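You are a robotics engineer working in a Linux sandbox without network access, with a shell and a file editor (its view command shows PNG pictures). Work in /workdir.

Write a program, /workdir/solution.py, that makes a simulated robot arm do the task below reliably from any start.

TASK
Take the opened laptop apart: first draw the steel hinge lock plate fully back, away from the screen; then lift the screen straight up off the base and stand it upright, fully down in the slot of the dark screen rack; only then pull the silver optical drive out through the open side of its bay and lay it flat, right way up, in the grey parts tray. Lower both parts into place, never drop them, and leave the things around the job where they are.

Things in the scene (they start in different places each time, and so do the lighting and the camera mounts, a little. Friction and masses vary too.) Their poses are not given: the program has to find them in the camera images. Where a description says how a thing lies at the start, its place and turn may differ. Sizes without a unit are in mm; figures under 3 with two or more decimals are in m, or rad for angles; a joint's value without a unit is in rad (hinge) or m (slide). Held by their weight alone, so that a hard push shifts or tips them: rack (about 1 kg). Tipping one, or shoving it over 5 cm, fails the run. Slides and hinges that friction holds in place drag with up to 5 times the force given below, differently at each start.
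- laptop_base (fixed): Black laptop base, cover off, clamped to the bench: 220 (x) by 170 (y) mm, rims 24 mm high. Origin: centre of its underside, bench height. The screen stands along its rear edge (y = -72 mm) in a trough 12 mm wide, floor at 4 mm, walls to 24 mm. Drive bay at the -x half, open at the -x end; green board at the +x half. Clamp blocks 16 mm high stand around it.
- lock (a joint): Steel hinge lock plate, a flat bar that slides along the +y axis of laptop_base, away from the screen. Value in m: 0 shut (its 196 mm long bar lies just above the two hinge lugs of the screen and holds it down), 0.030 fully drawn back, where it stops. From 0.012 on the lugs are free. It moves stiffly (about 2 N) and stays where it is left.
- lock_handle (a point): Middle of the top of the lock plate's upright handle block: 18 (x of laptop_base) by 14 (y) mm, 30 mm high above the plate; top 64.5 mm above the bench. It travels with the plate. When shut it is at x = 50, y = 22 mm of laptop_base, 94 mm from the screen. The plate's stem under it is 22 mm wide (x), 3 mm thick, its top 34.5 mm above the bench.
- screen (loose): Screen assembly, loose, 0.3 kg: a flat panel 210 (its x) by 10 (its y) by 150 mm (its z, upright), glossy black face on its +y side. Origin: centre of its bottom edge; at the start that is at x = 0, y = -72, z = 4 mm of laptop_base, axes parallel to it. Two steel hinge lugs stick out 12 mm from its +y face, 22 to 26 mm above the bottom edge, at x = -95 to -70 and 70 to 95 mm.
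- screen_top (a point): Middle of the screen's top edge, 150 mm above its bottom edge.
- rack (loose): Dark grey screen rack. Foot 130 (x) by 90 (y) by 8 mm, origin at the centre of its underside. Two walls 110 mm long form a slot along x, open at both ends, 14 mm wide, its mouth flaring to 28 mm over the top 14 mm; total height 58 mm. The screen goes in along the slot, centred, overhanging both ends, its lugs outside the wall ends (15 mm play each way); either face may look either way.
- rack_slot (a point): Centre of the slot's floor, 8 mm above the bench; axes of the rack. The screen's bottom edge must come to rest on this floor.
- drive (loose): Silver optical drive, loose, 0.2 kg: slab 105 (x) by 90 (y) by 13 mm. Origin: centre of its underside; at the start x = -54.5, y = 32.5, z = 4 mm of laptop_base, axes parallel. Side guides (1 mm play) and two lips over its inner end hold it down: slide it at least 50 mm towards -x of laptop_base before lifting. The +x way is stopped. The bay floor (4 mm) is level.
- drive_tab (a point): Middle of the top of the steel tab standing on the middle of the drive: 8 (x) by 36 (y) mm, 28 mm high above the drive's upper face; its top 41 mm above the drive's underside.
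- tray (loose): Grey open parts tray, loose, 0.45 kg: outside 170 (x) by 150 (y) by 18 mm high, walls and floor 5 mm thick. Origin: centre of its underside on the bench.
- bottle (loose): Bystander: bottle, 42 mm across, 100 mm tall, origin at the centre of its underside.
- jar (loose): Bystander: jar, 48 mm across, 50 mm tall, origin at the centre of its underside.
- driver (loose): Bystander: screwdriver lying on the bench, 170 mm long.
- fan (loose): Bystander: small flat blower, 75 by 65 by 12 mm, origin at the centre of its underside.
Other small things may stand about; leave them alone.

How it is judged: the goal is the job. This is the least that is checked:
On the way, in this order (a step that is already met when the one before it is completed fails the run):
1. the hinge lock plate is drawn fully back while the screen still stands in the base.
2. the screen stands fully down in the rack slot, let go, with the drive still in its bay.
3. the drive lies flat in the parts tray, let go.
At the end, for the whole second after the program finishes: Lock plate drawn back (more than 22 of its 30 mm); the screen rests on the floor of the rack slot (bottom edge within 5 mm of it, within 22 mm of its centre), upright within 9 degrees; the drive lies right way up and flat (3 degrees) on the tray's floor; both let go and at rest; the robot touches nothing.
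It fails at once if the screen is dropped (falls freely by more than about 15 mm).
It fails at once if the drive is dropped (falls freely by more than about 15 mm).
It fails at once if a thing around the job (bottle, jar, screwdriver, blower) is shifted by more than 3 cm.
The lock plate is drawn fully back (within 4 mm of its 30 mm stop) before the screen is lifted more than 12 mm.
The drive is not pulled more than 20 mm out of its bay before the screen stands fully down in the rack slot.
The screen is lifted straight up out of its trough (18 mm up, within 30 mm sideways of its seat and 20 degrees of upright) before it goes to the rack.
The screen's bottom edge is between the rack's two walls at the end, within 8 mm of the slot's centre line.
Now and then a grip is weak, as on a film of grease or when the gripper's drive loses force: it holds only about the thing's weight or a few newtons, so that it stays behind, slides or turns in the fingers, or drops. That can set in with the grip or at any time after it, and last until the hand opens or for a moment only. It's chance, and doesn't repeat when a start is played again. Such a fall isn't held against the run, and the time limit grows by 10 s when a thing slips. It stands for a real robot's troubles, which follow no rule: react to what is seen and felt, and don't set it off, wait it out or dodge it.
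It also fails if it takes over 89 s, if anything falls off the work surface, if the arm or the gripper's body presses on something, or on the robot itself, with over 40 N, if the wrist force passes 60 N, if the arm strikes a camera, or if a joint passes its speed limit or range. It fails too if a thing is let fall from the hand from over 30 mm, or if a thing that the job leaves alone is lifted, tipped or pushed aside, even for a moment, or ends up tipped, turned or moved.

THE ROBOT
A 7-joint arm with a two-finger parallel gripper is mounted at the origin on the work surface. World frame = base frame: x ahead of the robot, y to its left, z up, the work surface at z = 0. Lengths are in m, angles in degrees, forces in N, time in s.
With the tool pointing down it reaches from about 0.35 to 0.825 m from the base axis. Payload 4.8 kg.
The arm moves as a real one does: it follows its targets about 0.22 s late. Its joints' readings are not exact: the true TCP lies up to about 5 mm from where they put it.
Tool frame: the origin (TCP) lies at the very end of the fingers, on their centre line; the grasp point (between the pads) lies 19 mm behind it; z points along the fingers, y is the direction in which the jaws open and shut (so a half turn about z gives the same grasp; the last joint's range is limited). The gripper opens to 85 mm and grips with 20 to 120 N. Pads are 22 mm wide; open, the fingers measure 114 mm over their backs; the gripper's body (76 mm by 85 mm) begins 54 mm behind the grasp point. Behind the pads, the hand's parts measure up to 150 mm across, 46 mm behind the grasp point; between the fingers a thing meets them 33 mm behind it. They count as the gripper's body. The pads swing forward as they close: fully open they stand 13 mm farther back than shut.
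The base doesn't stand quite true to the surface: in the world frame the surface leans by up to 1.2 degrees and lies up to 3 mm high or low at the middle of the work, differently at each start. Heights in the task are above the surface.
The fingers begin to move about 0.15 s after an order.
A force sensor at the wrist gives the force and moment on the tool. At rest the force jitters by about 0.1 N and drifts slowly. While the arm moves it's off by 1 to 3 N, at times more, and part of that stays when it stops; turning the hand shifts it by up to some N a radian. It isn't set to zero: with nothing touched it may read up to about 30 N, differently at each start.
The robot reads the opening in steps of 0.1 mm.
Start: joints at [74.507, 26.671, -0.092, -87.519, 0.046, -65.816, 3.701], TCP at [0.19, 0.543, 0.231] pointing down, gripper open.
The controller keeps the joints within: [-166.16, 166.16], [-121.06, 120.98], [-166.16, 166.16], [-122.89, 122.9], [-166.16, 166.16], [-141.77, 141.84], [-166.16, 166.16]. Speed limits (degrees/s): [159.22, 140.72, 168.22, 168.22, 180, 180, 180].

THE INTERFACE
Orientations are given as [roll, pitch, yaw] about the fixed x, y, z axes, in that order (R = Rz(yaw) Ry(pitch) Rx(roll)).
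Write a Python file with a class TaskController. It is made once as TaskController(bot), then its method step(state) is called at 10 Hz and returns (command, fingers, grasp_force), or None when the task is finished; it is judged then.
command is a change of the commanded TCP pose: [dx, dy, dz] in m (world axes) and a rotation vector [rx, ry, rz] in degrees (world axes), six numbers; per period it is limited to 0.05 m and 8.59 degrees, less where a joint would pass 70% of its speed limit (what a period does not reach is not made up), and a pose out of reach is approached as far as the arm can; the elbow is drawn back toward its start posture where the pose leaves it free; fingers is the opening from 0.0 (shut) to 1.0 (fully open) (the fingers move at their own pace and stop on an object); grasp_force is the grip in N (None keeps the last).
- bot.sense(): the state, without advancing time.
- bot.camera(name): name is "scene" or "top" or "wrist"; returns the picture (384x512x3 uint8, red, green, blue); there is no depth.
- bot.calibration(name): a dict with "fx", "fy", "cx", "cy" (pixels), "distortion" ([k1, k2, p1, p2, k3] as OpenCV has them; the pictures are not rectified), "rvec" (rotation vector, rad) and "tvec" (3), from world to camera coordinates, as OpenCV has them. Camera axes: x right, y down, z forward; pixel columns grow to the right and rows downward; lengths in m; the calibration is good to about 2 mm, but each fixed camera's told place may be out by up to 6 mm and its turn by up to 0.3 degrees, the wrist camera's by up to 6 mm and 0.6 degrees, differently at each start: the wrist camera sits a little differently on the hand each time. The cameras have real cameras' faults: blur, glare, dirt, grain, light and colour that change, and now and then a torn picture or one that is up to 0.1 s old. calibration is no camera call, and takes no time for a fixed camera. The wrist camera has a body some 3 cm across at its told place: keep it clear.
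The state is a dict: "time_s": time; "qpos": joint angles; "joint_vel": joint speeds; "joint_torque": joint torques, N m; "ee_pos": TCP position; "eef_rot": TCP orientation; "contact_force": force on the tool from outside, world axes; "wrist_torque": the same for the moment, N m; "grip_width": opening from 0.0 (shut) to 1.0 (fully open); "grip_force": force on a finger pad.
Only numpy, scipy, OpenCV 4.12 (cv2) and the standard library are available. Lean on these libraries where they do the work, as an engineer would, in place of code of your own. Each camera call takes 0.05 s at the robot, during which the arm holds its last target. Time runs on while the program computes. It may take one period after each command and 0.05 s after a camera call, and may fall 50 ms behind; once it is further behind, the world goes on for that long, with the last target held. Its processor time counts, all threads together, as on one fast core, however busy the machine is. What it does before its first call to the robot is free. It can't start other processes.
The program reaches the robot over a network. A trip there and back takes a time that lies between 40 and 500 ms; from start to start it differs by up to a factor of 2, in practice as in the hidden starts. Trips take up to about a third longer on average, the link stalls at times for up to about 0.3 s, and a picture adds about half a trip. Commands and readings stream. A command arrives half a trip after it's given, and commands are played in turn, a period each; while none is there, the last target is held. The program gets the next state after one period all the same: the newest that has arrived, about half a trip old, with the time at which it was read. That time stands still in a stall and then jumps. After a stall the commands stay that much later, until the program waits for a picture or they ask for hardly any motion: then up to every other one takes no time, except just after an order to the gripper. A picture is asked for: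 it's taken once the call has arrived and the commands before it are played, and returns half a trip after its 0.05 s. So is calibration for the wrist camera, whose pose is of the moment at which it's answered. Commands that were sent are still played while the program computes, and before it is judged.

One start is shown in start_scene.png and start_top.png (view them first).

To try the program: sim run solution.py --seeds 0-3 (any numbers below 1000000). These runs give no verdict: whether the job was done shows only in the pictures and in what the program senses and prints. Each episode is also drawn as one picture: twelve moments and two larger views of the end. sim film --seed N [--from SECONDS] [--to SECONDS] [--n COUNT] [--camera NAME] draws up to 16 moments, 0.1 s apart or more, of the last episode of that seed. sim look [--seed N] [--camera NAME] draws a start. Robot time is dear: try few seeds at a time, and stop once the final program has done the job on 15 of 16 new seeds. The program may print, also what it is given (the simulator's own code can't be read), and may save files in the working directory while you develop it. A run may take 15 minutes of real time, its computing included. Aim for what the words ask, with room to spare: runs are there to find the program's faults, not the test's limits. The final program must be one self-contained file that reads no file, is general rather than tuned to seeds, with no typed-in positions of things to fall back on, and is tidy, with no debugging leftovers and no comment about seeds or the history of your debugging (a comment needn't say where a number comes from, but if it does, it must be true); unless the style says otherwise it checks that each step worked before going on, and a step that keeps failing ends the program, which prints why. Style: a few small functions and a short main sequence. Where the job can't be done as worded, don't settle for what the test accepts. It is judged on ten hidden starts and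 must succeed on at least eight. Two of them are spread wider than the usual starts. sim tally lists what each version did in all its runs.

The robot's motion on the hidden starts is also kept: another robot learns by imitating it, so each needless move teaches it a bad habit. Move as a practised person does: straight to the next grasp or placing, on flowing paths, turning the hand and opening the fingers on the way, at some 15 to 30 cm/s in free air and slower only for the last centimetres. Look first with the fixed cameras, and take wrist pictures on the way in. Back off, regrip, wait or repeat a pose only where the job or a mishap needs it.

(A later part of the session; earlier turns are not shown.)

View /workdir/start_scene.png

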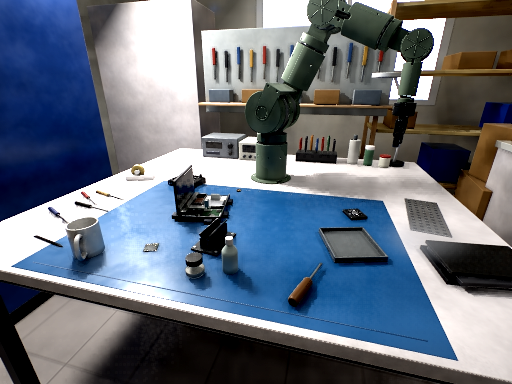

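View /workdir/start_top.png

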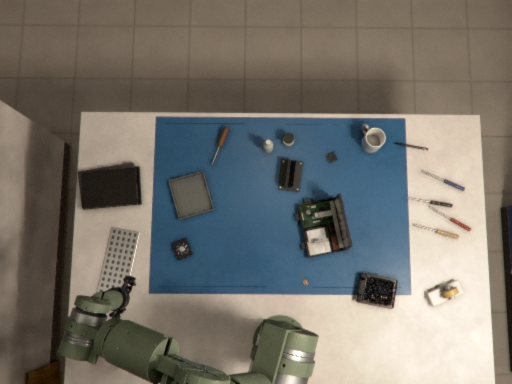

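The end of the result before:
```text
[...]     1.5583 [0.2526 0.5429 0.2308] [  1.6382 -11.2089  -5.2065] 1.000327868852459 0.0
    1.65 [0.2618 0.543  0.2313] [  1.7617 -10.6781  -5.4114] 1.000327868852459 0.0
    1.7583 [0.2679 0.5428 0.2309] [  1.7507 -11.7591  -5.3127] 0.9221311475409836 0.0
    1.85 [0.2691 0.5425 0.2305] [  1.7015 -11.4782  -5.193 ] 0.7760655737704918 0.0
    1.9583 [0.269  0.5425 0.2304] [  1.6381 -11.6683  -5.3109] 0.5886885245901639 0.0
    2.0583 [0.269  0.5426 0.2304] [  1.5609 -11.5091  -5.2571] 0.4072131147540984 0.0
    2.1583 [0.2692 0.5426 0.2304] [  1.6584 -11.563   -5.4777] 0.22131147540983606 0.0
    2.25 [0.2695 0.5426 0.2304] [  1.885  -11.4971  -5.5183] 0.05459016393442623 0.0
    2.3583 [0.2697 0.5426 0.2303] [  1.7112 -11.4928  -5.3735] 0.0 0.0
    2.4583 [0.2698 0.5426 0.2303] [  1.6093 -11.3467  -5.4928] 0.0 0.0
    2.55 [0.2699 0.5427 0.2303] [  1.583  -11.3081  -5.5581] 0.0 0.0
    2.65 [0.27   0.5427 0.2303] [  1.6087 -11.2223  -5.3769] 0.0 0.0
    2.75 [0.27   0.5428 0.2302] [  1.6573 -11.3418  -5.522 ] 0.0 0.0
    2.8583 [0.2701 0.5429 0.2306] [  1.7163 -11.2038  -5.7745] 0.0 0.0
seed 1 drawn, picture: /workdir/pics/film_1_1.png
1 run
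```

```bash
cd /workdir; for s in $(seq 24 99); do for c in top; do f=$(sim look --seed $s --camera $c | awk '{print $2}'); mv $f dev/looks/${c}_$s.png; done; done
cat > dev/top0.py <<'E'
import cv2,numpy as np,time
from scipy import ndimage
cal={'fx': 484.05, 'fy': 484.05, 'cx': 268.94, 'cy': 202.91, 'distortion': np.array([-0.0024,  0.,0,0,0]), 'rvec': np.array([ 2.1271, -2.1708,  0.1448]), 'tvec': np.array([0.079 , 0.5669, 1.9429])}
def proj(c,P):
    K=np.array([[c['fx'],0,c['cx']],[0,c['fy'],c['cy']],[0,0,1]])
    return cv2.projectPoints(P.reshape(-1,3),c['rvec'],c['tvec'],K,c['distortion'])[0].reshape(P.shape[:-1]+(2,))
CELL=0.004
xs=np.arange(0.2,0.98,CELL);ys=np.arange(-0.55,0.65,CELL)
X,Y=np.meshgrid(xs,ys)
uv=proj(cal,np.dstack([X,Y,0*X+0.015])).astype('f4')
def feats(im):
    p=cv2.remap(cv2.GaussianBlur(im.astype('f4'),(0,0),0.7),uv,None,cv2.INTER_LINEAR)
    L=np.log(p+12)
    blue=L[...,2]-L[...,0]; lum=L[...,1]
    return p,blue,lum
if __name__=='__main__':
    out=[]
    for s in (0,6,9,11,18,20):
        im=cv2.imread(f'dev/looks/top_{s}.png')[...,::-1]
        p,b,l=feats(im)
        out.append(np.vstack([p[...,::-1],np.dstack([b*200+30]*3),np.dstack([(l-2.5)*80]*3)]))
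    cv2.imwrite('/tmp/a.png',cv2.resize(np.clip(np.hstack(out),0,255).astype('u1'),None,fx=1.5,fy=1.5))
E
python3 dev/top0.py
python3 -c "
import cv2,numpy as np
ims=[cv2.imread(f'dev/looks/top_{s}.png')[100:310,140:420] for s in range(24,80)]
cv2.imwrite(f'/tmp/m0.png',np.vstack([np.hstack(ims[i*7:i*7+7]) for i in range(8)]))"
```

View /tmp/a.png

View /tmp/m0.png

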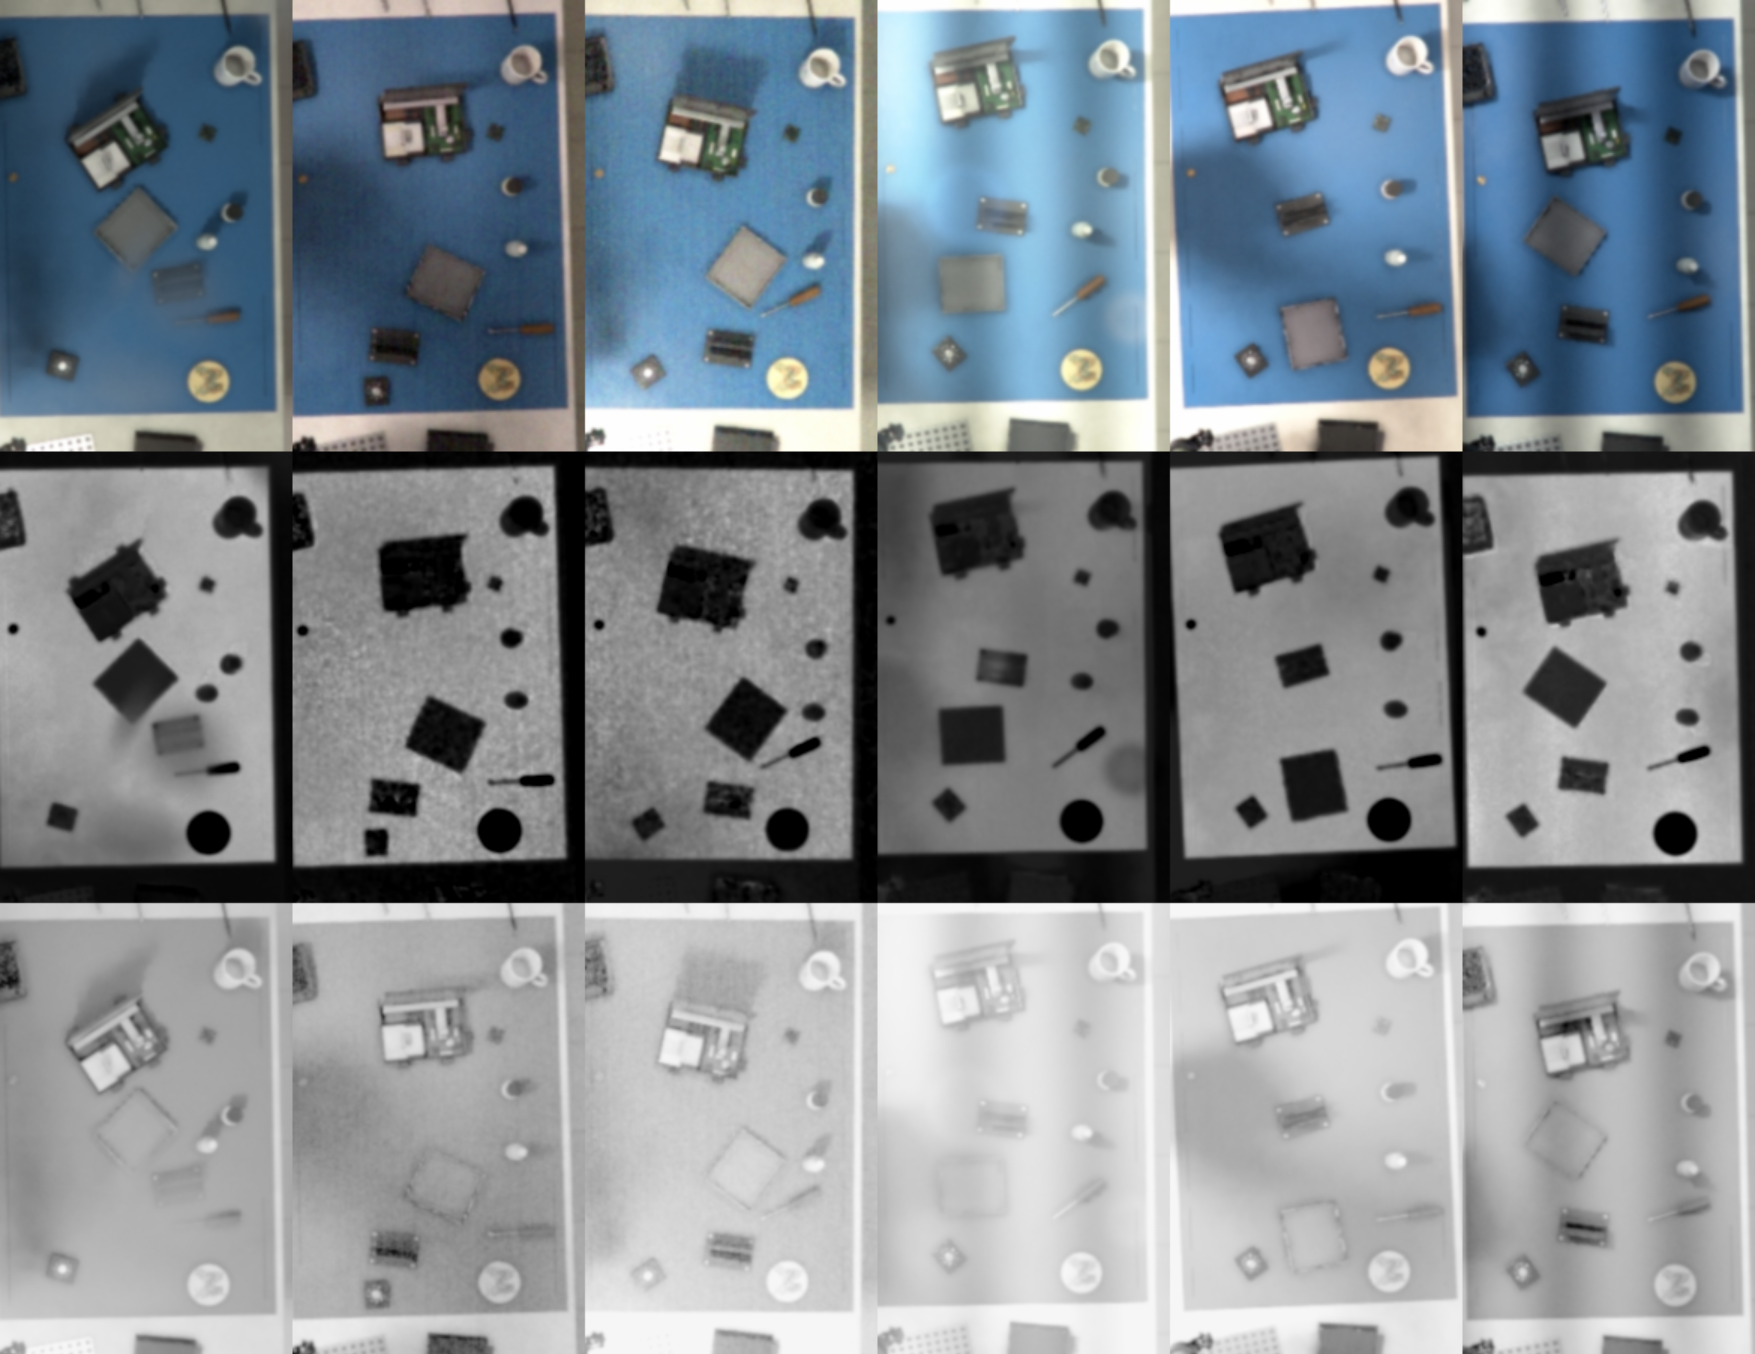

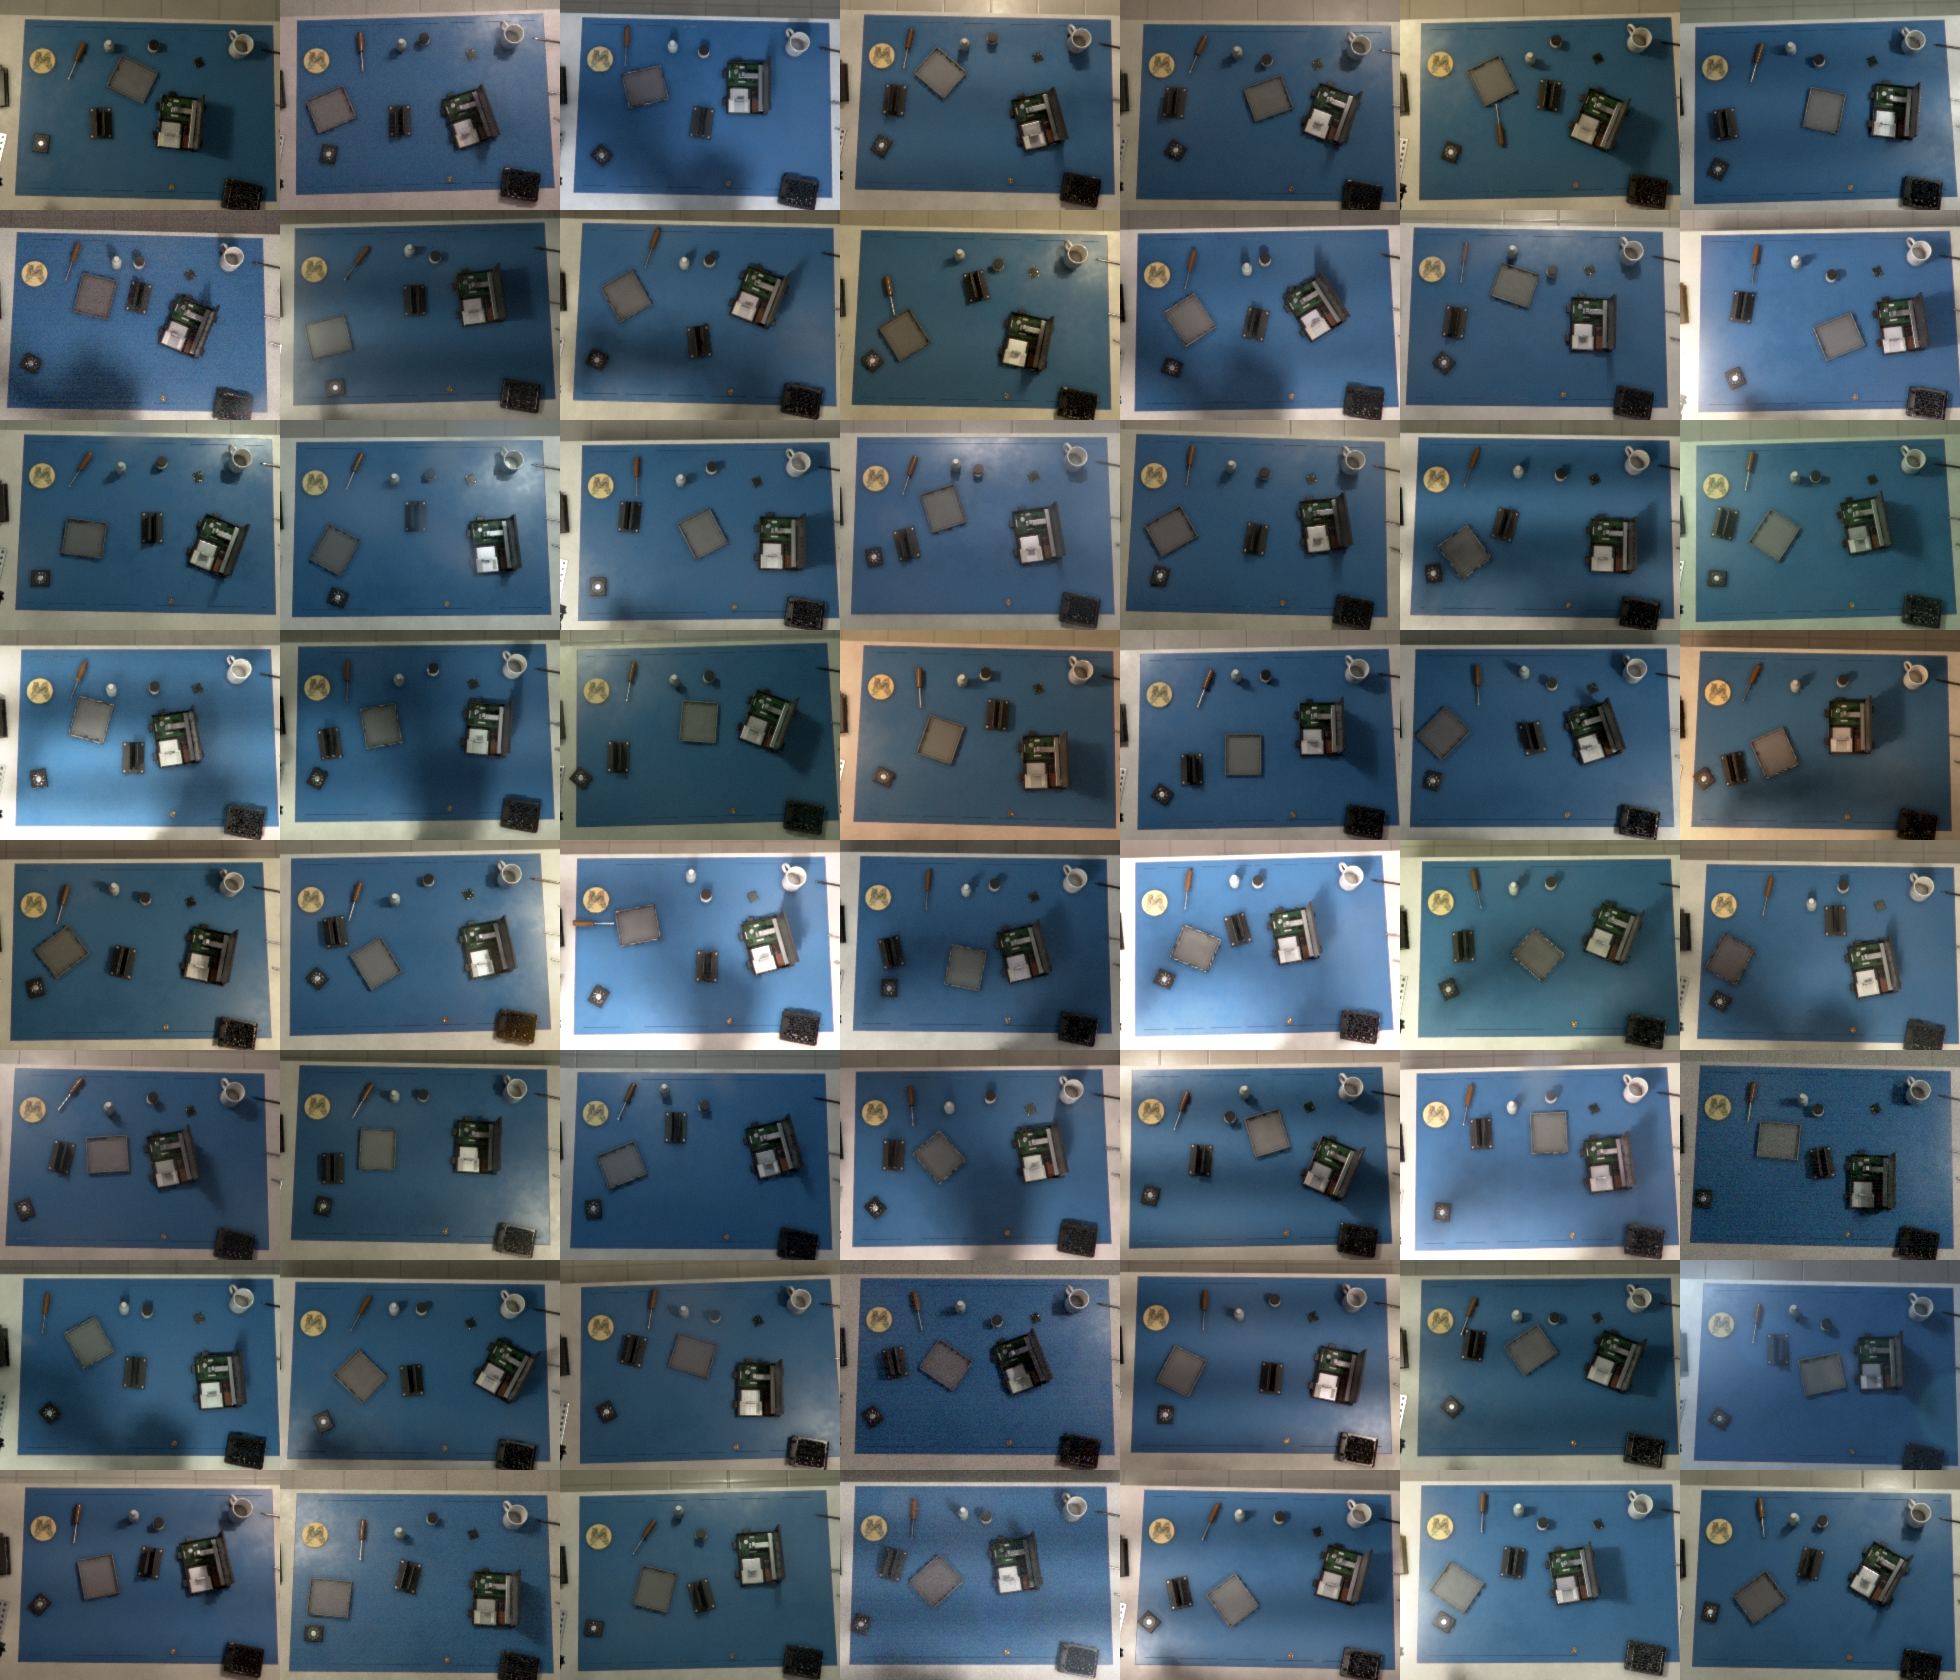

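```bash
cd /workdir; cat > dev/top1.py <<'E'
import cv2,numpy as np,time
from scipy.spatial.transform import Rotation as Ro
def proj(c,P):
    K=np.array([[c['fx'],0,c['cx']],[0,c['fy'],c['cy']],[0,0,1]])
    return cv2.projectPoints(P.reshape(-1,3),np.array(c['rvec']),np.array(c['tvec']),K,np.array(c['distortion']))[0].reshape(P.shape[:-1]+(2,))
CELL=0.005
# patches (channel, x0,x1,y0,y1,value)
T={'laptop':[[(-135,135,-85,110,1),(-110,110,-85,85,0)],[(-110,110,-65,85,0),(-107,-2,-12,77,1),(-98,98,-66,-48,.6),(39,61,-48,30,.6)]],
 'tray':[[(-105,105,-95,95,1),(-85,85,-75,75,0)]],
 'rack':[[(-85,85,-65,65,1),(-65,65,-45,45,0)]]}
def search(im,cal):
    xs=np.arange(0.15,1.0,CELL);ys=np.arange(-0.62,0.7,CELL)
    X,Y=np.meshgrid(xs,ys)
    uv=proj(cal,np.dstack([X,Y,0*X+0.015])).astype('f4')
    L=np.log(cv2.remap(cv2.GaussianBlur(im.astype('f4'),(0,0),0.7),uv,None,cv2.INTER_LINEAR)+12)
    ch=[L[...,2]-L[...,0],L[...,1].copy()]
    res={};free=np.ones(X.shape,'f4')
    for name,span,n,clear in (('laptop',360,36,.13),('tray',180,28,.11),('rack',180,23,0)):
        gx,gy=np.meshgrid(*[np.arange(-n,n+1)*CELL*1000]*2)
        best=(-1,)
        for a in np.radians(np.arange(-span/2,span/2,5)):
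            u=gx*np.cos(a)+gy*np.sin(a);v=-gx*np.sin(a)+gy*np.cos(a)
            sc=0
            for c,ps in zip(ch,T[name]):
                t=np.zeros(gx.shape,'f4');m=t.copy()
                for x0,x1,y0,y1,val in ps:
                    k=(u>=x0)&(u<=x1)&(v>=y0)&(v<=y1);t[k]=val;m[k]=1
                sc=sc+np.nan_to_num(cv2.matchTemplate(np.pad(c,n,mode='edge'),t,cv2.TM_CCOEFF_NORMED,mask=m),posinf=0,neginf=0)/len(T[name])
            _,s,_,(i,j)=cv2.minMaxLoc(sc*free)
            if s>best[0]:best=(s,xs[i],ys[j],a)
        res[name]=best
        free[np.hypot(X-best[1],Y-best[2])<clear]=0
    return res
if __name__=='__main__':
    cal={'fx': 484.05, 'fy': 484.05, 'cx': 268.94, 'cy': 202.91, 'distortion': np.array([-0.0024,  0.,0,0,0]), 'rvec': np.array([ 2.1271, -2.1708,  0.1448]), 'tvec': np.array([0.079 , 0.5669, 1.9429])}
    cv2.setNumThreads(1)
    for s in range(100):
        im=cv2.imread(f'dev/looks/top_{s}.png')[...,::-1]
        t=time.time();r=search(im,cal)
        print(s,'%.2f'%(time.time()-t),*['%s %.2f (%.2f %.2f %4.0f)'%(k,*v[:3],np.degrees(v[3])) for k,v in r.items()])
E
python3 dev/top1.py
```

```text
0 1.68 laptop 0.86 (0.51 -0.17  -35) tray 0.93 (0.56 0.06  -45) rack 0.88 (0.68 0.21  -10)
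1 1.66 laptop 0.86 (0.57 -0.11    5) tray 0.94 (0.48 0.39    5) rack 0.92 (0.63 0.14   -5)
2 1.67 laptop 0.83 (0.60 -0.21    5) tray 0.94 (0.61 0.06   -5) rack 0.92 (0.53 0.22    5)
3 1.62 laptop 0.83 (0.53 -0.23  -20) tray 0.94 (0.65 0.26   80) rack 0.92 (0.67 -0.03   10)
4 1.62 laptop 0.86 (0.63 -0.20    0) tray 0.94 (0.52 0.30   55) rack 0.93 (0.49 0.09   -5)
5 1.59 laptop 0.85 (0.60 -0.24  -35) tray 0.94 (0.53 0.18    0) rack 0.91 (0.53 0.42   10)
6 1.65 laptop 0.86 (0.55 -0.22   -5) tray 0.94 (0.61 0.21   25) rack 0.92 (0.47 0.37    5)
7 1.66 laptop 0.84 (0.58 -0.20    5) tray 0.94 (0.64 0.35   45) rack 0.93 (0.52 0.10   -5)
8 1.69 laptop 0.82 (0.61 -0.21    0) tray 0.93 (0.47 0.30    5) rack 0.93 (0.49 0.09   -5)
9 1.67 laptop 0.85 (0.52 -0.18   15) tray 0.93 (0.63 0.16  -55) rack 0.90 (0.58 0.38   10)
10 1.60 laptop 0.84 (0.58 -0.17  -30) tray 0.95 (0.56 0.30   35) rack 0.92 (0.58 0.05   10)
11 1.68 laptop 0.79 (0.46 -0.32  -10) tray 0.94 (0.45 0.21   -5) rack 0.88 (0.53 0.03   10)
12 1.61 laptop 0.83 (0.58 -0.11   -5) tray 0.95 (0.61 0.19   80) rack 0.94 (0.58 0.42   -5)
13 1.63 laptop 0.87 (0.54 -0.17    0) tray 0.93 (0.45 0.11  -85) rack 0.90 (0.63 0.31   -5)
14 1.65 laptop 0.84 (0.65 -0.15   35) tray 0.94 (0.61 0.26   40) rack 0.92 (0.69 0.08   -5)
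15 1.65 laptop 0.84 (0.54 -0.23    0) tray 0.95 (0.60 0.31   25) rack 0.91 (0.67 -0.04   10)
16 1.63 laptop 0.83 (0.57 -0.15   15) tray 0.95 (0.41 0.19  -30) rack 0.92 (0.56 0.34   15)
17 1.61 laptop 0.84 (0.55 -0.20   -5) tray 0.94 (0.46 0.25   50) rack 0.92 (0.60 0.08  -15)
18 1.65 laptop 0.84 (0.46 -0.28  -15) tray 0.94 (0.58 0.34   80) rack 0.94 (0.55 0.02  -15)
19 1.65 laptop 0.85 (0.46 -0.26  -10) tray 0.95 (0.55 0.20    5) rack 0.92 (0.45 -0.00    5)
20 1.67 laptop 0.76 (0.52 -0.19  -10) tray 0.94 (0.47 0.08   35) rack 0.92 (0.52 0.31    5)
21 1.68 laptop 0.84 (0.46 -0.14   10) tray 0.93 (0.65 0.12  -40) rack 0.93 (0.49 0.42    5)
22 1.62 laptop 0.81 (0.59 -0.23   -5) tray 0.94 (0.61 0.34   10) rack 0.91 (0.62 0.12   10)
23 1.62 laptop 0.83 (0.48 -0.13  -20) tray 0.95 (0.55 0.17  -85) rack 0.92 (0.55 0.36   -5)
24 1.65 laptop 0.84 (0.49 -0.13   -5) tray 0.93 (0.68 0.06   65) rack 0.91 (0.49 0.19    5)
25 1.65 laptop 0.82 (0.51 -0.17   15) tray 0.93 (0.56 0.40  -70) rack 0.92 (0.50 0.11    5)
26 1.66 laptop 0.86 (0.63 -0.17   -5) tray 0.94 (0.65 0.25  -80) rack 0.93 (0.49 0.02  -10)
27 1.66 laptop 0.82 (0.50 -0.21   15) tray 0.94 (0.71 0.19   50) rack 0.92 (0.60 0.38   -5)
28 1.64 laptop 0.85 (0.53 -0.26  -20) tray 0.94 (0.59 -0.01  -70) rack 0.92 (0.58 0.38   -5)
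29 1.65 laptop 0.84 (0.50 -0.21  -25) tray 0.93 (0.67 0.23   25) rack 0.93 (0.61 -0.01  -10)
30 1.64 laptop 0.81 (0.53 -0.28  -10) tray 0.93 (0.54 0.01  -15) rack 0.93 (0.49 0.42   10)
31 1.66 laptop 0.84 (0.51 -0.17  -25) tray 0.94 (0.65 0.21  -15) rack 0.92 (0.64 0.03  -15)
32 1.64 laptop 0.86 (0.63 -0.22    5) tray 0.86 (0.48 0.41  -75) rack 0.93 (0.63 0.05    5)
33 1.64 laptop 0.85 (0.64 -0.22  -25) tray 0.95 (0.65 0.33   30) rack 0.93 (0.45 0.03    5)
34 1.66 laptop 0.80 (0.46 -0.16  -10) tray 0.94 (0.49 0.34   30) rack 0.91 (0.69 0.04   10)
35 1.66 laptop 0.87 (0.59 -0.20   30) tray 0.94 (0.55 0.32   30) rack 0.94 (0.53 0.04  -15)
36 1.64 laptop 0.83 (0.53 -0.18   -5) tray 0.94 (0.69 0.13   70) rack 0.93 (0.54 0.38  -10)
37 1.61 laptop 0.85 (0.51 -0.30    5) tray 0.94 (0.48 -0.05  -70) rack 0.91 (0.61 0.35  -10)
38 1.62 laptop 0.82 (0.48 -0.28  -20) tray 0.95 (0.52 0.26   80) rack 0.91 (0.56 -0.03   -5)
39 1.64 laptop 0.80 (0.48 -0.27    5) tray 0.95 (0.47 0.38  -30) rack 0.86 (0.61 0.04   -5)
40 1.63 laptop 0.86 (0.49 -0.30    0) tray 0.95 (0.53 0.02   25) rack 0.91 (0.60 0.32   -5)
41 1.63 laptop 0.85 (0.52 -0.21    5) tray 0.94 (0.64 0.18   15) rack 0.92 (0.50 0.33   15)
42 1.64 laptop 0.81 (0.56 -0.24    5) tray 0.94 (0.55 0.40  -60) rack 0.92 (0.51 0.05  -10)
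43 1.63 laptop 0.85 (0.47 -0.26   -5) tray 0.93 (0.46 0.34   35) rack 0.93 (0.57 0.17  -15)
44 1.63 laptop 0.85 (0.56 -0.15   10) tray 0.94 (0.53 0.21  -35) rack 0.93 (0.58 0.42  -15)
45 1.64 laptop 0.87 (0.55 -0.12    5) tray 0.94 (0.64 0.23  -15) rack 0.93 (0.47 0.06   -5)
46 1.59 laptop 0.86 (0.59 -0.25   -5) tray 0.95 (0.61 0.19   10) rack 0.93 (0.54 0.40    5)
47 1.61 laptop 0.85 (0.62 -0.25  -20) tray 0.94 (0.62 0.03   -5) rack 0.92 (0.48 0.36   -5)
48 1.64 laptop 0.85 (0.45 -0.23    0) tray 0.93 (0.55 0.19  -20) rack 0.92 (0.65 -0.05   -5)
49 1.66 laptop 0.85 (0.59 -0.22    0) tray 0.96 (0.49 0.10    0) rack 0.92 (0.43 0.31    5)
50 1.65 laptop 0.83 (0.57 -0.20   15) tray 0.92 (0.58 0.43  -45) rack 0.94 (0.55 0.06   15)
51 1.67 laptop 0.85 (0.60 -0.09    0) tray 0.93 (0.50 0.22   25) rack 0.91 (0.43 0.38   10)
52 1.65 laptop 0.82 (0.52 -0.25  -15) tray 0.93 (0.55 0.35  -55) rack 0.93 (0.50 0.10  -15)
53 1.70 laptop 0.84 (0.54 -0.25   10) tray 0.94 (0.49 0.21   30) rack 0.93 (0.63 0.38   10)
54 1.77 laptop 0.85 (0.56 -0.25   15) tray 0.94 (0.66 0.28  -80) rack 0.94 (0.48 -0.00   -5)
55 1.68 laptop 0.86 (0.53 -0.15   10) tray 0.94 (0.47 0.09  -10) rack 0.93 (0.54 0.39   10)
56 1.74 laptop 0.85 (0.60 -0.11   10) tray 0.95 (0.56 0.29   65) rack 0.94 (0.63 0.12   15)
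57 1.74 laptop 0.85 (0.61 -0.27  -20) tray 0.94 (0.53 0.04   45) rack 0.93 (0.57 0.34    5)
58 1.70 laptop 0.87 (0.46 -0.18   10) tray 0.92 (0.52 0.40  -30) rack 0.92 (0.67 -0.04   -5)
59 1.76 laptop 0.86 (0.55 -0.10   10) tray 0.95 (0.57 0.16  -90) rack 0.93 (0.56 0.35  -15)
60 1.74 laptop 0.84 (0.60 -0.21   -5) tray 0.94 (0.59 0.20   -5) rack 0.92 (0.52 0.39   -5)
61 1.81 laptop 0.82 (0.59 -0.27   15) tray 0.94 (0.53 0.35  -70) rack 0.92 (0.69 0.13   -5)
62 1.80 laptop 0.87 (0.57 -0.22   10) tray 0.95 (0.56 0.19   40) rack 0.93 (0.57 0.38   -5)
63 1.64 laptop 0.78 (0.51 -0.26  -25) tray 0.94 (0.66 -0.00   15) rack 0.93 (0.55 0.27   -5)
64 1.70 laptop 0.85 (0.52 -0.25    5) tray 0.95 (0.66 -0.01    0) rack 0.93 (0.66 0.27    5)
65 1.72 laptop 0.79 (0.45 -0.18   -5) tray 0.93 (0.63 0.20   85) rack 0.91 (0.53 0.02    5)
66 1.74 laptop 0.87 (0.49 -0.29    5) tray 0.94 (0.67 0.24   30) rack 0.94 (0.53 0.05   -5)
67 1.72 laptop 0.85 (0.54 -0.32  -30) tray 0.95 (0.52 0.27   45) rack 0.93 (0.50 0.06    5)
68 1.72 laptop 0.82 (0.46 -0.21    0) tray 0.93 (0.61 0.06   70) rack 0.93 (0.63 0.30  -15)
69 1.67 laptop 0.83 (0.57 -0.14   20) tray 0.94 (0.57 0.17   55) rack 0.91 (0.58 0.38   10)
70 1.59 laptop 0.81 (0.52 -0.29  -10) tray 0.94 (0.55 0.35  -30) rack 0.91 (0.51 -0.02   -5)
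71 1.53 laptop 0.85 (0.58 -0.28  -20) tray 0.94 (0.63 0.06  -55) rack 0.89 (0.66 0.30  -10)
72 1.55 laptop 0.84 (0.57 -0.22    0) tray 0.92 (0.53 0.02  -80) rack 0.87 (0.63 0.20    0)
73 1.62 laptop 0.79 (0.60 -0.24   10) tray 0.95 (0.56 0.20   10) rack 0.92 (0.62 -0.02  -10)
74 1.72 laptop 0.85 (0.46 -0.27   -5) tray 0.92 (0.48 0.40   85) rack 0.93 (0.56 0.08  -15)
75 1.69 laptop 0.83 (0.64 -0.22    5) tray 0.95 (0.51 0.21  -15) rack 0.93 (0.48 0.02   15)
76 1.64 laptop 0.85 (0.60 -0.12    5) tray 0.93 (0.54 0.21  -50) rack 0.93 (0.62 0.39  -15)
77 1.64 laptop 0.84 (0.56 -0.31  -15) tray 0.95 (0.46 0.14   35) rack 0.92 (0.50 0.36   10)
78 1.63 laptop 0.85 (0.56 -0.10   10) tray 0.90 (0.52 0.37   55) rack 0.93 (0.62 0.14  -10)
79 1.60 laptop 0.83 (0.57 -0.22  -30) tray 0.94 (0.48 0.28  -55) rack 0.93 (0.62 0.06  -15)
80 1.51 laptop 0.78 (0.58 -0.33    5) tray 0.94 (0.68 0.09  -20) rack 0.93 (0.52 0.33   -5)
81 1.56 laptop 0.88 (0.50 -0.10   30) tray 0.94 (0.64 0.20   50) rack 0.94 (0.49 0.35    5)
82 1.58 laptop 0.82 (0.51 -0.22  -10) tray 0.94 (0.51 0.26   50) rack 0.93 (0.58 0.05   -5)
83 1.59 laptop 0.87 (0.59 -0.18    0) tray 0.94 (0.65 0.10  -60) rack 0.91 (0.49 0.27   -5)
84 1.61 laptop 0.84 (0.56 -0.24    5) tray 0.94 (0.63 0.17  -70) rack 0.92 (0.47 0.30    5)
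85 1.64 laptop 0.79 (0.51 -0.25   15) tray 0.95 (0.53 0.33   75) rack 0.93 (0.53 0.05  -10)
86 1.62 laptop 0.84 (0.60 -0.22  -10) tray 0.89 (0.55 0.41   25) rack 0.91 (0.55 0.10    5)
87 1.65 laptop 0.85 (0.53 -0.27   -5) tray 0.94 (0.56 -0.00  -20) rack 0.89 (0.60 0.38    5)
88 1.63 laptop 0.82 (0.48 -0.27  -20) tray 0.89 (0.62 -0.01   20) rack 0.93 (0.68 0.24  -10)
89 1.64 laptop 0.86 (0.46 -0.24  -25) tray 0.94 (0.51 0.06  -80) rack 0.89 (0.67 0.22  -15)
90 1.62 laptop 0.85 (0.45 -0.17   -5) tray 0.94 (0.63 0.30   60) rack 0.94 (0.67 0.04   -5)
91 1.55 laptop 0.85 (0.59 -0.08    5) tray 0.94 (0.56 0.17  -10) rack 0.92 (0.65 0.34  -10)
92 1.53 laptop 0.84 (0.53 -0.31   -5) tray 0.94 (0.48 0.01   15) rack 0.93 (0.53 0.38    5)
93 1.55 laptop 0.84 (0.48 -0.13  -15) tray 0.95 (0.46 0.38  -75) rack 0.92 (0.59 0.19   10)
94 1.66 laptop 0.86 (0.54 -0.09    0) tray 0.93 (0.52 0.32  -20) rack 0.93 (0.68 0.10   -5)
95 1.56 laptop 0.84 (0.48 -0.22  -35) tray 0.93 (0.65 0.01  -65) rack 0.94 (0.57 0.21    5)
96 1.48 laptop 0.85 (0.57 -0.11   15) tray 0.92 (0.49 0.29  -80) rack 0.92 (0.42 0.05    5)
97 1.45 laptop 0.86 (0.54 -0.11   40) tray 0.92 (0.61 0.27  -75) rack 0.94 (0.69 0.12   15)
98 1.48 laptop 0.84 (0.54 -0.07   15) tray 0.94 (0.53 0.33   15) rack 0.93 (0.57 0.14   10)
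99 1.50 laptop 0.87 (0.62 -0.14   30) tray 0.94 (0.58 0.17   35) rack 0.92 (0.60 0.41   -5)
```

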